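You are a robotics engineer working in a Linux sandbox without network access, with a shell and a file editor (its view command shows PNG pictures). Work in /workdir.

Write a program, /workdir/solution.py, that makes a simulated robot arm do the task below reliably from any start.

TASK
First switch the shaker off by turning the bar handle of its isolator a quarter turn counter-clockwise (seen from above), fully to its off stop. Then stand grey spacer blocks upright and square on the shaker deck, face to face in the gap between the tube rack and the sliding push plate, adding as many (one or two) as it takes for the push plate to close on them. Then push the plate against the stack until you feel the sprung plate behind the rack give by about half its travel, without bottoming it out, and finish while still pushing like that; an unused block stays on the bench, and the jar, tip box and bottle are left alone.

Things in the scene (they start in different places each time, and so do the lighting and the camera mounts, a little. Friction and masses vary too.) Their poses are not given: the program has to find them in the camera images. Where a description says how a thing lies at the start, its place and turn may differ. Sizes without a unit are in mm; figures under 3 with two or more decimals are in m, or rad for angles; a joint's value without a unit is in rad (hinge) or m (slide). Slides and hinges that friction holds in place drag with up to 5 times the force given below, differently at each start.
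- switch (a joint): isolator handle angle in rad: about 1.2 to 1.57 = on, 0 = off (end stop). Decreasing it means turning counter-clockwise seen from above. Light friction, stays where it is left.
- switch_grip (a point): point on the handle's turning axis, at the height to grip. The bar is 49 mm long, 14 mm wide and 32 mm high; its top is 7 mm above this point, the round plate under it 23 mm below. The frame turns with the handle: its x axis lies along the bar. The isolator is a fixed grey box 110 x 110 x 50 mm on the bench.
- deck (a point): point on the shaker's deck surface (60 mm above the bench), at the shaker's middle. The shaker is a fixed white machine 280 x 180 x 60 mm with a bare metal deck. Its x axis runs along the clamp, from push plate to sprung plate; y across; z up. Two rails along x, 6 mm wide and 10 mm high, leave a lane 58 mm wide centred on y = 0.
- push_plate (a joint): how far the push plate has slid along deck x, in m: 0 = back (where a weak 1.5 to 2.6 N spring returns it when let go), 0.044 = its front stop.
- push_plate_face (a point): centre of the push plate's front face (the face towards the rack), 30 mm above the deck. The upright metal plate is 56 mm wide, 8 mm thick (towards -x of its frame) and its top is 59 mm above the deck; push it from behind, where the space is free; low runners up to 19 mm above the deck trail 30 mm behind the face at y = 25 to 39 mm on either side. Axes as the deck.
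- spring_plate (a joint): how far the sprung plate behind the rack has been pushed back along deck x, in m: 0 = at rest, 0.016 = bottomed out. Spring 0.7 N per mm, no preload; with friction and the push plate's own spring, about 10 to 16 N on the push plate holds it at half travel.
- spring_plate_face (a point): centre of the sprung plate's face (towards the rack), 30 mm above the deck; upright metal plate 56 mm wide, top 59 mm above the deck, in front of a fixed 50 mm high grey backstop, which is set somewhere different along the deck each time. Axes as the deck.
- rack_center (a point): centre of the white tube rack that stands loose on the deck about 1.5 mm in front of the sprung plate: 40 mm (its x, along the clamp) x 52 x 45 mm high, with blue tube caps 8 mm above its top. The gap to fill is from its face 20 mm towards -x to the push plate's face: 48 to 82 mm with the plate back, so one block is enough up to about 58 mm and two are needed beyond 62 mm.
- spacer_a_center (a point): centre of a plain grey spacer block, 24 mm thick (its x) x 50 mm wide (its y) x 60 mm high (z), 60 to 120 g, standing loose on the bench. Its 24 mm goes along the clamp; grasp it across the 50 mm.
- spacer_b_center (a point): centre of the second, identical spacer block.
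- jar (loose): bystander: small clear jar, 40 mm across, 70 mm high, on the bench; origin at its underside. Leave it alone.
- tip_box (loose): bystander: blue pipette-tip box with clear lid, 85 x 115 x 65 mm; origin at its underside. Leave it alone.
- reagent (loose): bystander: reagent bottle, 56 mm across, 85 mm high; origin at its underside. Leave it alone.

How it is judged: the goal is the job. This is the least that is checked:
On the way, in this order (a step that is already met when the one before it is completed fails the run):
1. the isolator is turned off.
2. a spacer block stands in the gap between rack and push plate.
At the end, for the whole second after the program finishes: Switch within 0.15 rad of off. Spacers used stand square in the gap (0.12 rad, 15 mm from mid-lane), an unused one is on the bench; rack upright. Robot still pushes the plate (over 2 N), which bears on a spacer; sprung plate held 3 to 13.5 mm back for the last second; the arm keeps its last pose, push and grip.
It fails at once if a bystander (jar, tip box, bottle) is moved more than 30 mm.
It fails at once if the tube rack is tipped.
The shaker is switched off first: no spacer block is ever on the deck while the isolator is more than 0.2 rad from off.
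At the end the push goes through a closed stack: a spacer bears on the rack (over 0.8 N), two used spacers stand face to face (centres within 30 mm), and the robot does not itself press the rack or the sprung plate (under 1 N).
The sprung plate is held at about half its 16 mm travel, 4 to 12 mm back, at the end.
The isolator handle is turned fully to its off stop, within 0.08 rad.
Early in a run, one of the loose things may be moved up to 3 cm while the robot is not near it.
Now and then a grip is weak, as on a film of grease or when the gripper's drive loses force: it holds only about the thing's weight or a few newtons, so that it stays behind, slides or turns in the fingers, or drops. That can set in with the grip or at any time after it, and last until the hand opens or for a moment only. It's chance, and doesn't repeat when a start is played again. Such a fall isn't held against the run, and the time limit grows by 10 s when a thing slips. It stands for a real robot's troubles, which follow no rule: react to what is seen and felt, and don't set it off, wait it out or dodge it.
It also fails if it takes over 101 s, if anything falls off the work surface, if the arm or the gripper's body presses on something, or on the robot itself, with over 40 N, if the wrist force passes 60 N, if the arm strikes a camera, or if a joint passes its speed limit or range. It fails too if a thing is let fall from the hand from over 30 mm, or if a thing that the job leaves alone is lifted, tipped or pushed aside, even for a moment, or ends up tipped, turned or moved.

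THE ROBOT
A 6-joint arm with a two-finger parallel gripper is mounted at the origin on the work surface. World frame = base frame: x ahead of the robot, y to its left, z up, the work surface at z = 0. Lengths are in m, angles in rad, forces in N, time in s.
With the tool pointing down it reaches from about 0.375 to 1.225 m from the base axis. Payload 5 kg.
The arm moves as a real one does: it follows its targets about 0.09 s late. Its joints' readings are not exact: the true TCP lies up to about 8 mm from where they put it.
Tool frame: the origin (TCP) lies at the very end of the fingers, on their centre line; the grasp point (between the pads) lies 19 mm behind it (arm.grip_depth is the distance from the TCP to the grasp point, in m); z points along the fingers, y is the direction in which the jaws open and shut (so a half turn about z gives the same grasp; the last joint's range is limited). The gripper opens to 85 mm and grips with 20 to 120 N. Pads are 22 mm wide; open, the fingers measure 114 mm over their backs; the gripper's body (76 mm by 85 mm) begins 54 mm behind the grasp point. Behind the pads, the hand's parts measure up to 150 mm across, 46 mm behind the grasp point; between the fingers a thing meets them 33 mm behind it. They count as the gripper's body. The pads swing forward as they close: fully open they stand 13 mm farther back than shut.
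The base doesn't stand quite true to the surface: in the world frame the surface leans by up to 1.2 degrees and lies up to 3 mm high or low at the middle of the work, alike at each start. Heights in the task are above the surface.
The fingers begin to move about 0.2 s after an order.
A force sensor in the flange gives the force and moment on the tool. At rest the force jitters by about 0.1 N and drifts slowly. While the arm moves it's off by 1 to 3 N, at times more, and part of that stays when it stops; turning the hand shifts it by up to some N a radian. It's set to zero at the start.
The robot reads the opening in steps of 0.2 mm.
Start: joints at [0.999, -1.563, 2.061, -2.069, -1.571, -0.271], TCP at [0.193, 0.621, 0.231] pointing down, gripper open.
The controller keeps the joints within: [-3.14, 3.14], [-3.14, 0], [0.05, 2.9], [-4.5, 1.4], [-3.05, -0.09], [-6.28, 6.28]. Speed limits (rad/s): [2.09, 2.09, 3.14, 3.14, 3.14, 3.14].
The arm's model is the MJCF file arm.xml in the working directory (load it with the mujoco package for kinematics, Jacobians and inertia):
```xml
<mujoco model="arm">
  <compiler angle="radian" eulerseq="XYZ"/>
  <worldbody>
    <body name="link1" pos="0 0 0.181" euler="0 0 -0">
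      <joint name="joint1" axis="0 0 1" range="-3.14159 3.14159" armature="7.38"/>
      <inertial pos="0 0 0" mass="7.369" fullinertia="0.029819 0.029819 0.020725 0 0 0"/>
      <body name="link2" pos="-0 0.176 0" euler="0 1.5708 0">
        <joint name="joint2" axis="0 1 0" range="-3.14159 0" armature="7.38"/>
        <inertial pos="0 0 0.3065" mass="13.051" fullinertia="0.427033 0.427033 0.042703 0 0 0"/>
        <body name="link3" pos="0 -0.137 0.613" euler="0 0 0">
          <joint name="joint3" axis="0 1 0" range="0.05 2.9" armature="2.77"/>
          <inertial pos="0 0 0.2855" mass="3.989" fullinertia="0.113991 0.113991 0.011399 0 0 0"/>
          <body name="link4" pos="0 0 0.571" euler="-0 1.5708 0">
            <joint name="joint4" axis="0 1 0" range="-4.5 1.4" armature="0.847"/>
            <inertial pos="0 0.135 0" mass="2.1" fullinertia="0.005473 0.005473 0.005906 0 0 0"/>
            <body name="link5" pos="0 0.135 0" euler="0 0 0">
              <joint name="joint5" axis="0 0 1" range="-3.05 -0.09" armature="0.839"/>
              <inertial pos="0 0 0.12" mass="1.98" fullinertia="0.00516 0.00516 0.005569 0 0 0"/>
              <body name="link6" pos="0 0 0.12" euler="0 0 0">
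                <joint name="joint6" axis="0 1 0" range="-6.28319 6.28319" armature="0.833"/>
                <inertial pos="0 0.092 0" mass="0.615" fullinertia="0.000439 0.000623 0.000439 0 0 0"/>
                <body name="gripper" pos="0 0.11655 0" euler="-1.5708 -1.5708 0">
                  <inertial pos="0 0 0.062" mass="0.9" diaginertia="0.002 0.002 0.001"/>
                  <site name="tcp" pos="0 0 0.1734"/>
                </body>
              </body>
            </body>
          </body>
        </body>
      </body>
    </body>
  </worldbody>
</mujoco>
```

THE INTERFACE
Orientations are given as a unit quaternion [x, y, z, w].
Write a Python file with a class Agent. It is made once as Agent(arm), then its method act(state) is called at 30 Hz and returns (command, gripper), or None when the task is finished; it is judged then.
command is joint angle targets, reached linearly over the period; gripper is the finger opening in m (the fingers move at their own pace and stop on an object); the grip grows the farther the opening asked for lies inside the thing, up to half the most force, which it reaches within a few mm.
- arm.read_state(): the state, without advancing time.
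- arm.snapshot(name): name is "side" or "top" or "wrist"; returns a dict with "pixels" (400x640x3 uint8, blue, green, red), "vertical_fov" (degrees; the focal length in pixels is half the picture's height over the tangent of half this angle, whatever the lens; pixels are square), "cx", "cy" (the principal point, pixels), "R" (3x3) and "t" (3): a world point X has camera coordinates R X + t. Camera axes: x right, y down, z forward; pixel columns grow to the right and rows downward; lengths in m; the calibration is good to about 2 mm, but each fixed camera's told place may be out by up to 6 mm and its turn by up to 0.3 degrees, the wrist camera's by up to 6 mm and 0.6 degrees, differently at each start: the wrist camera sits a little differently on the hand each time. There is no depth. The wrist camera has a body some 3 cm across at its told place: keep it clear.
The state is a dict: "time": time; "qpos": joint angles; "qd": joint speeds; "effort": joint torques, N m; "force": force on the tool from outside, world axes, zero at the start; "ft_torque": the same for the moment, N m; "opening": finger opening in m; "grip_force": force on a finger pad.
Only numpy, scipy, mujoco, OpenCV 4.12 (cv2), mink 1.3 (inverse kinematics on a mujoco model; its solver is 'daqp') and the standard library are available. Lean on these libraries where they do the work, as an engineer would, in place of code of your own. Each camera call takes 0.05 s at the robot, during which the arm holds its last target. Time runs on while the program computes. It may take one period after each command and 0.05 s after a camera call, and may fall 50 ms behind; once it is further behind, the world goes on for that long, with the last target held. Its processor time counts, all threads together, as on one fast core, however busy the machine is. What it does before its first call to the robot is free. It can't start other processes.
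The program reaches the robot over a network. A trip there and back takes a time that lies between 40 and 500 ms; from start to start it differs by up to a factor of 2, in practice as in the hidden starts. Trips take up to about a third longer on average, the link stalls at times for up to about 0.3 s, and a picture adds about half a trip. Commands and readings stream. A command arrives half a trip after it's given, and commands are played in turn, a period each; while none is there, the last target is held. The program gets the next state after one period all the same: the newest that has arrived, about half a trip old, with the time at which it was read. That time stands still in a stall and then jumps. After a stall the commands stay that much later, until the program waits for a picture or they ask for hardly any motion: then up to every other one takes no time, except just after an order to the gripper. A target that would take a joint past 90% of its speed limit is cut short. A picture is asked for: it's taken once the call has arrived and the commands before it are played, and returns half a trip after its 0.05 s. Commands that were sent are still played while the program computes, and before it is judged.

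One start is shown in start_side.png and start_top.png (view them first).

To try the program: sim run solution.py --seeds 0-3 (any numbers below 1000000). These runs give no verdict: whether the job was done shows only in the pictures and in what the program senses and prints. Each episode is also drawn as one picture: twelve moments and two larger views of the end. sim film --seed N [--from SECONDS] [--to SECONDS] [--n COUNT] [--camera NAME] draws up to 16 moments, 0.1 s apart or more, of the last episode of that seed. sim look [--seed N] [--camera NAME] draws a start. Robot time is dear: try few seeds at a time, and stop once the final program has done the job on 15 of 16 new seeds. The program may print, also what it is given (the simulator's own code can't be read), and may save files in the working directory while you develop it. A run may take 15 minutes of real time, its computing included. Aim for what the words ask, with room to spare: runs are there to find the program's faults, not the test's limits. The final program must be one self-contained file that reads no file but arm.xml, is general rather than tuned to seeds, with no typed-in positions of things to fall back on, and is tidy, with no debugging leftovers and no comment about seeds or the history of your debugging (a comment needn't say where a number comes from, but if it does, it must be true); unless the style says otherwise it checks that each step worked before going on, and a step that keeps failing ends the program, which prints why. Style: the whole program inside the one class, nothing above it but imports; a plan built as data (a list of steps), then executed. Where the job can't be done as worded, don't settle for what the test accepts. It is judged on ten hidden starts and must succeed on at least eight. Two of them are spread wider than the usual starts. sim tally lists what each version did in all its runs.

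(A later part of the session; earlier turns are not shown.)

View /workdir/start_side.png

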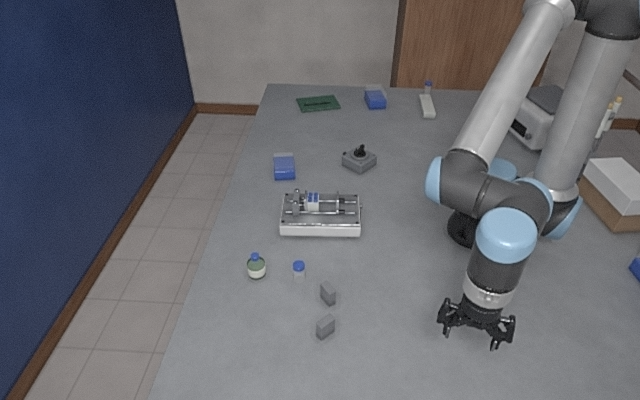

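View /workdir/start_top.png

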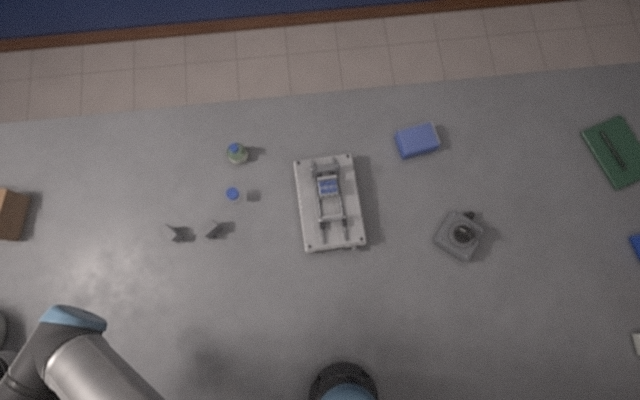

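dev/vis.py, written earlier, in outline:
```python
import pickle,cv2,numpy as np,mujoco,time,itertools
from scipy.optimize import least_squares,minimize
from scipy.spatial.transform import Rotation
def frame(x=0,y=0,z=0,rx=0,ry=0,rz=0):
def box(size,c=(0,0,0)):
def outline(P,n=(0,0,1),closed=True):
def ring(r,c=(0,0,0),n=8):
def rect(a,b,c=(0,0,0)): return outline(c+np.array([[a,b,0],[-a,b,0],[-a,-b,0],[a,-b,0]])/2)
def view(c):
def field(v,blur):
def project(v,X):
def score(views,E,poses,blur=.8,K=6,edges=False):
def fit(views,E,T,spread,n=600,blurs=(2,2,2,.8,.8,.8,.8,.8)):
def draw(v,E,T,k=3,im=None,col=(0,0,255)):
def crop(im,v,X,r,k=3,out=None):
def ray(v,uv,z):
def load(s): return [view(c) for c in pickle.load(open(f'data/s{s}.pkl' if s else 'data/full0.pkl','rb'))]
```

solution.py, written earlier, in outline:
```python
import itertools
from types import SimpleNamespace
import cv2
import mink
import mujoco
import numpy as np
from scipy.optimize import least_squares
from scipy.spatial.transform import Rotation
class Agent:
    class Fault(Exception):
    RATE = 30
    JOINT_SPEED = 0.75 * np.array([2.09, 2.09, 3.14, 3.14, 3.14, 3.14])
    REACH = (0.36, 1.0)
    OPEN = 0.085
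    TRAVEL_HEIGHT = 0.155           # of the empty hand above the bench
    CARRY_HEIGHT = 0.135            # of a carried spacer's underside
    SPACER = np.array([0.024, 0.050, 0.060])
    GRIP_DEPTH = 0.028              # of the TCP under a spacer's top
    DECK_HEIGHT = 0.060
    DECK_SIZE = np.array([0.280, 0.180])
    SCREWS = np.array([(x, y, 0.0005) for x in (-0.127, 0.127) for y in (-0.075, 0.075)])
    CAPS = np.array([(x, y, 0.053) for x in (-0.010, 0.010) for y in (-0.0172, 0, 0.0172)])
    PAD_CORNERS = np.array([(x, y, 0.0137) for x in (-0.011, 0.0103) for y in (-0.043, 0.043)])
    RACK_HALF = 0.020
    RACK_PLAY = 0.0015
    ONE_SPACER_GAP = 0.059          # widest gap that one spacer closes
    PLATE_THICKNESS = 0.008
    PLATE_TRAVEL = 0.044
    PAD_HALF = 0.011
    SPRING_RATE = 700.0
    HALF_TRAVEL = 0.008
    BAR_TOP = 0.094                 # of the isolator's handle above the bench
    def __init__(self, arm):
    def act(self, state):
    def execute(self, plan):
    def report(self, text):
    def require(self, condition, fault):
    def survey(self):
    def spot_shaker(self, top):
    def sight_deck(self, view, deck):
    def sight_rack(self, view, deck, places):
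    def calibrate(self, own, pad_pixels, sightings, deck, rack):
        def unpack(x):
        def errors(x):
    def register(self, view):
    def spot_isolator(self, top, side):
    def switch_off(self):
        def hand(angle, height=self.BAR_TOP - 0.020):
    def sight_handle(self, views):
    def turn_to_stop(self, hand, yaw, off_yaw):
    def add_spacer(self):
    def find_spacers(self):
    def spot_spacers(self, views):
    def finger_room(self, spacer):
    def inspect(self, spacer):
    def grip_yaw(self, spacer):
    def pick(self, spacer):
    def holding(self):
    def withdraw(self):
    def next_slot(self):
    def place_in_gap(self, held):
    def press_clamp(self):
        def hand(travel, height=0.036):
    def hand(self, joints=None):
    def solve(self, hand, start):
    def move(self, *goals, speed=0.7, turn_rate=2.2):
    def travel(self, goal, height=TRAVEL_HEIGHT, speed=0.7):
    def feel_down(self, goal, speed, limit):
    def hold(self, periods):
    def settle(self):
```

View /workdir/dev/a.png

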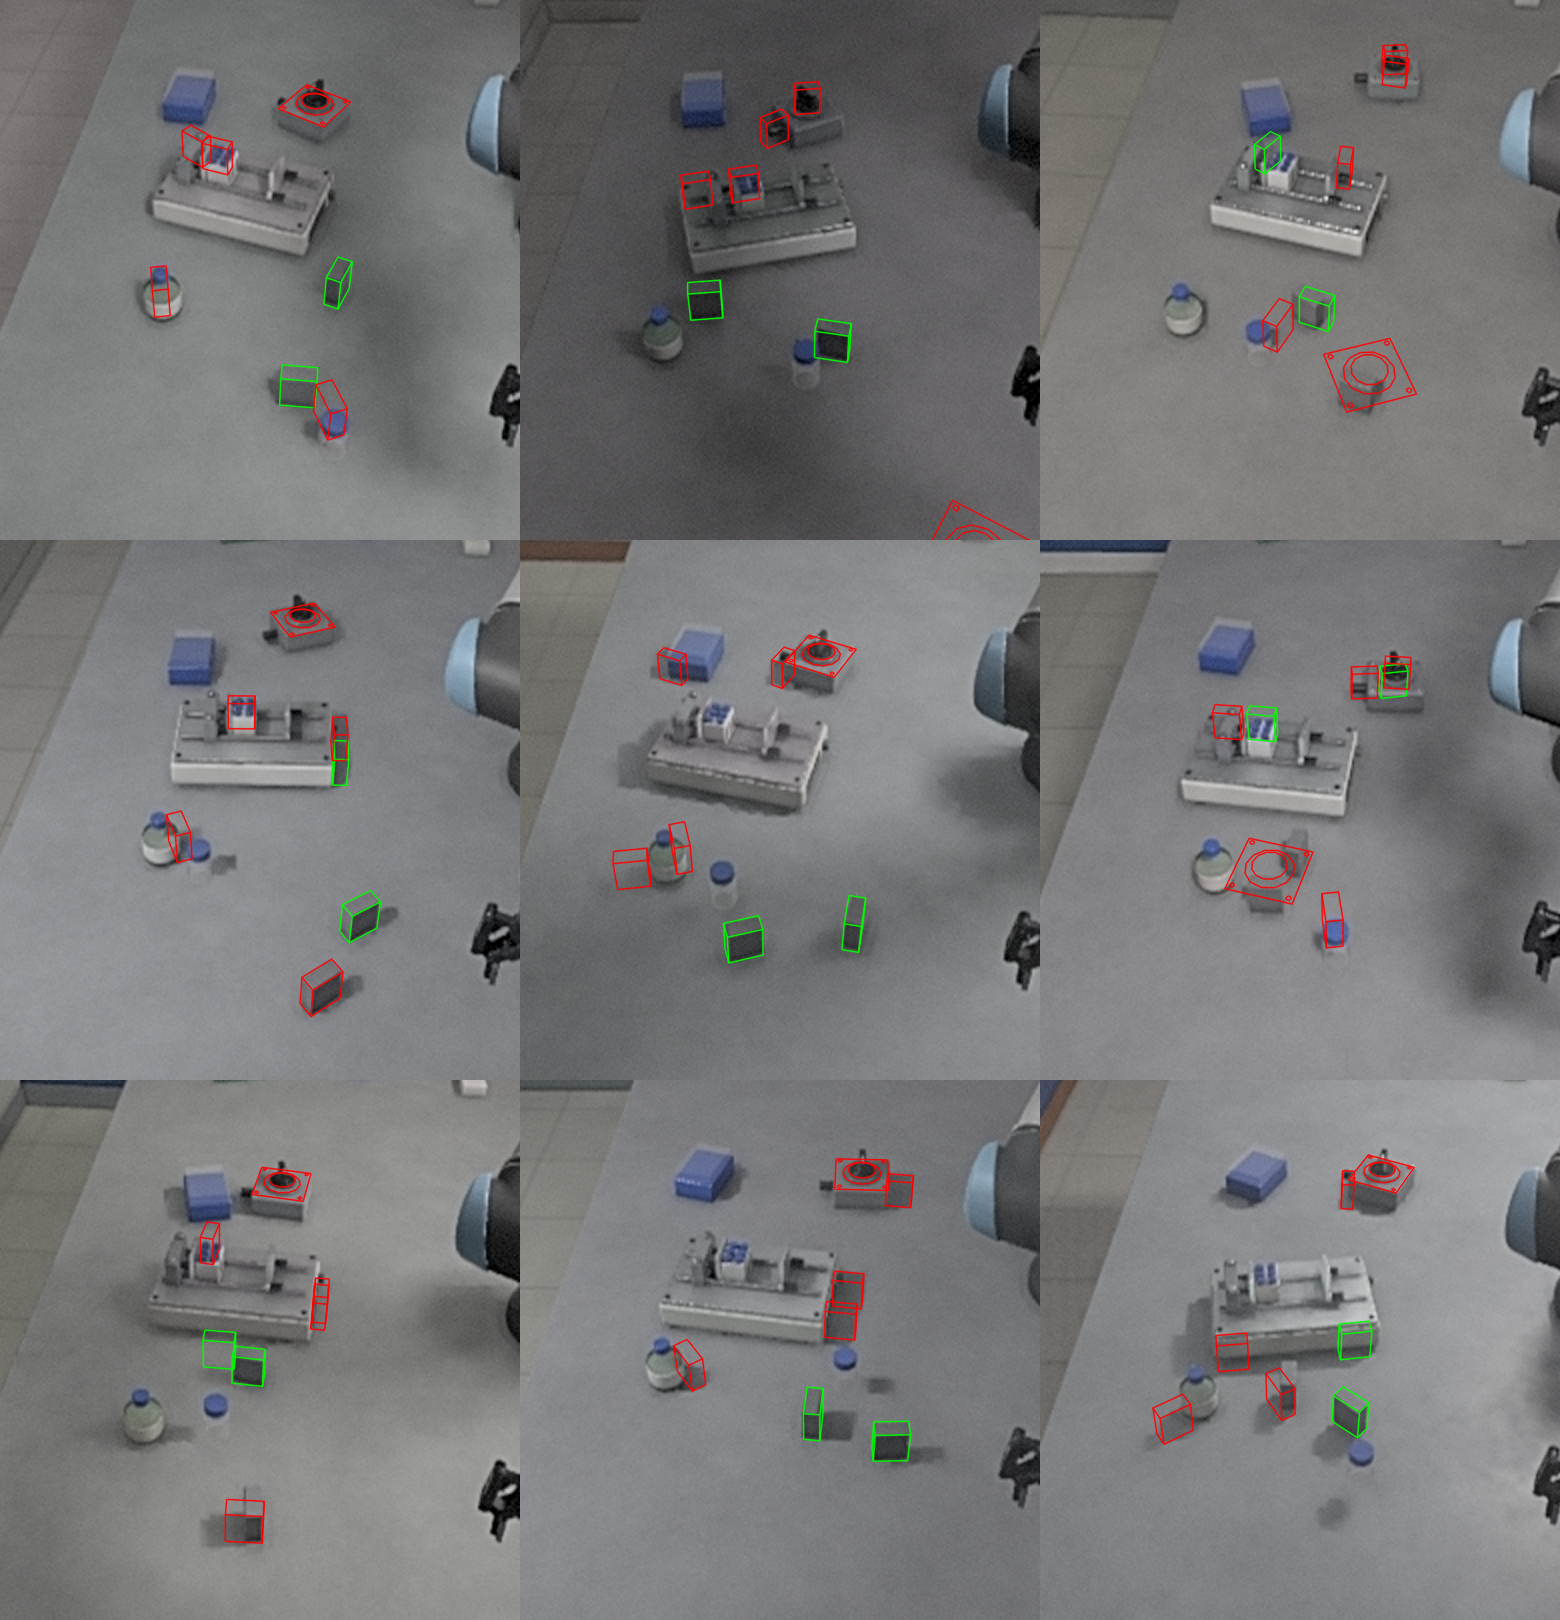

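```bash
cd /workdir; cat > dev/t5.py <<'E'
import sys;sys.path.insert(0,'.')
from vis import *
from solution import Agent
class Arm: pass
def setup(s):
    L=pickle.load(open(f'data/s{s}.pkl' if s else 'data/full0.pkl','rb'))
    seq=[L[0],L[1],L[2]]+([L[4],L[5]] if s else [L[7],L[5]])
    arm=Arm();arm.snapshot=lambda n:seq.pop(0)
    A=Agent(arm);A.state=L[2]['state'];A.joints=A.state['qpos'].copy();A.report=lambda t:0
    for _ in A.survey(): pass
    def get(i): seq.append(L[i]);return A.look(L[i]['name'])
    return A,get
ims=[]
for s in range(9):
    A,get=setup(s);top=get(0);w=get(3)
    grey=np.log(top.pixels.mean(2)+20).astype(np.float32)
    core=cv2.GaussianBlur(grey,(0,0),4)
    dark=cv2.GaussianBlur(grey,(0,0),14)-core
    rows,cols=np.nonzero((dark==cv2.dilate(dark,np.ones((15,15))))&(dark>.04));sp=A.back_project(top,np.c_[cols,rows],.07);out=[]
    for i in np.argsort(-dark[rows,cols]):
        if A.reachable(sp[i],.05) and A.shaker_distance(sp[i])>.04:
            p,q=A.fit([top],A.isolator_edges[:28],A.on_bench(sp[i]),xy=.012,yaw=.8,samples=400,rounds=6)
            out.append((p[:2,3].round(2).tolist(),round(float(dark[rows[i],cols[i]]),2),round(float(q),2)))
    print(s,out[:5])
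    A.bystanders=[(p,0.02 if size<0.06 else 0.06) for p,size in A.blue_patches(top,0.075) if A.shaker_distance(p)>0]
    A.isolator=np.eye(4)
    f=A.spot_spacers([w]);print('   ',[round(float(q),2) for _,q in f],[(p[:2].round(2).tolist(),r) for p,r in A.bystanders])
    v=dict(px=w.pixels,T=w.from_world,K=w.lens);im=None
    for i,(p,q) in enumerate(f): im=draw(v,A.spacer_edges,p,1,im,(0,255,0) if i<2 else (0,0,255))
    ims.append(im)
cv2.imwrite('dev/a.png',tile(ims,3))
E
python dev/t5.py
```

View /workdir/dev/a.png

```text
0 [([0.27, 0.73], 0.47, 0.35), ([0.27, 0.66], 0.4, 0.29), ([0.47, -0.3], 0.39, 0.93), ([0.47, 0.35], 0.38, 0.52), ([0.51, -0.33], 0.29, 0.37)]
    [1.14, 0.9, 0.75, 0.58, 0.58, 0.57] [([0.7, -0.32], 0.06), ([0.69, 0.23], 0.02), ([0.42, 0.46], 0.02), ([0.33, -0.86], 0.02), ([0.29, 0.72], 0.06)]
1 [([0.21, 0.9], 0.47, 0.35), ([0.29, 0.72], 0.4, 0.38), ([0.18, 0.92], 0.37, 0.31), ([0.29, 0.64], 0.34, 0.29), ([0.52, -0.26], 0.29, 0.82)]
    [0.87, 0.8, 0.76, 0.66, 0.61, 0.6] [([0.71, -0.3], 0.06), ([0.72, 0.31], 0.02), ([0.5, 0.36], 0.02), ([0.34, -0.86], 0.02), ([0.31, 0.7], 0.06)]
2 [([0.2, 0.9], 0.61, 0.46), ([0.1, 0.75], 0.56, 0.4), ([0.43, 0.36], 0.48, 0.54), ([0.51, 0.2], 0.41, 0.54), ([0.28, 0.65], 0.41, 0.33)]
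    [0.81, 0.77, 0.7, 0.59, 0.58, 0.57] [([0.64, -0.29], 0.06), ([0.72, 0.26], 0.02), ([0.59, 0.32], 0.02), ([0.32, -0.87], 0.02), ([0.3, 0.69], 0.06)]
3 [([0.2, 0.9], 0.56, 0.35), ([0.27, 0.65], 0.44, 0.3), ([0.48, -0.43], 0.36, 0.73), ([0.38, 0.44], 0.34, 0.31), ([0.65, -0.26], 0.33, 0.29)]
    [1.24, 0.95, 0.88, 0.64, 0.59, 0.46] [([0.68, -0.27], 0.06), ([0.68, 0.23], 0.02), ([0.61, 0.27], 0.02), ([0.29, 0.7], 0.06), ([0.33, -0.85], 0.02)]
4 [([0.23, 0.91], 0.54, 0.33), ([0.29, 0.75], 0.4, 0.35), ([0.3, 0.65], 0.4, 0.3), ([0.46, -0.27], 0.36, 0.95), ([0.51, -0.27], 0.32, 0.4)]
    [0.95, 0.68, 0.65, 0.63, 0.6, 0.49] [([0.71, 0.25], 0.02), ([0.69, -0.29], 0.06), ([0.61, 0.3], 0.02), ([0.33, 0.71], 0.06), ([0.31, -0.86], 0.02)]
5 [([0.2, 0.88], 0.63, 0.37), ([0.26, 0.64], 0.51, 0.37), ([0.57, 0.28], 0.38, 0.52), ([0.34, 0.89], 0.36, 0.24), ([0.38, -0.21], 0.29, 0.85)]
    [0.8, 0.64, 0.62, 0.61, 0.6, 0.58] [([0.7, -0.32], 0.06), ([0.66, 0.27], 0.02), ([0.47, 0.4], 0.02), ([0.34, -0.86], 0.02), ([0.29, 0.69], 0.06)]
6 [([0.24, 0.76], 0.41, 0.4), ([0.27, 0.67], 0.38, 0.28), ([0.27, 0.67], 0.36, 0.26), ([0.51, -0.33], 0.29, 0.75), ([0.58, -0.31], 0.27, 0.53)]
    [0.81, 0.76, 0.72, 0.59, 0.55, 0.49] [([0.69, 0.29], 0.02), ([0.64, -0.3], 0.06), ([0.58, 0.28], 0.02), ([0.31, -0.88], 0.02), ([0.28, 0.71], 0.06)]
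7 [([0.39, -0.28], 0.52, 0.93), ([0.65, -0.27], 0.41, 0.34), ([0.26, 0.66], 0.39, 0.28), ([0.43, 0.29], 0.36, 0.52), ([0.29, 0.69], 0.34, 0.24)]
    [0.92, 0.69, 0.65, 0.62, 0.59, 0.52] [([0.71, 0.22], 0.02), ([0.68, -0.3], 0.06), ([0.42, 0.23], 0.02), ([0.31, 0.71], 0.06), ([0.33, -0.86], 0.02)]
8 [([0.19, 0.9], 0.46, 0.37), ([0.25, 0.73], 0.37, 0.29), ([0.31, -0.9], 0.35, 0.23), ([0.34, -0.89], 0.33, 0.31), ([0.4, -0.34], 0.3, 0.72)]
    [0.79, 0.73, 0.61, 0.6, 0.59, 0.59] [([0.64, -0.34], 0.06), ([0.7, 0.26], 0.02), ([0.32, -0.87], 0.02), ([0.44, 0.38], 0.02), ([0.29, 0.69], 0.06)]
```

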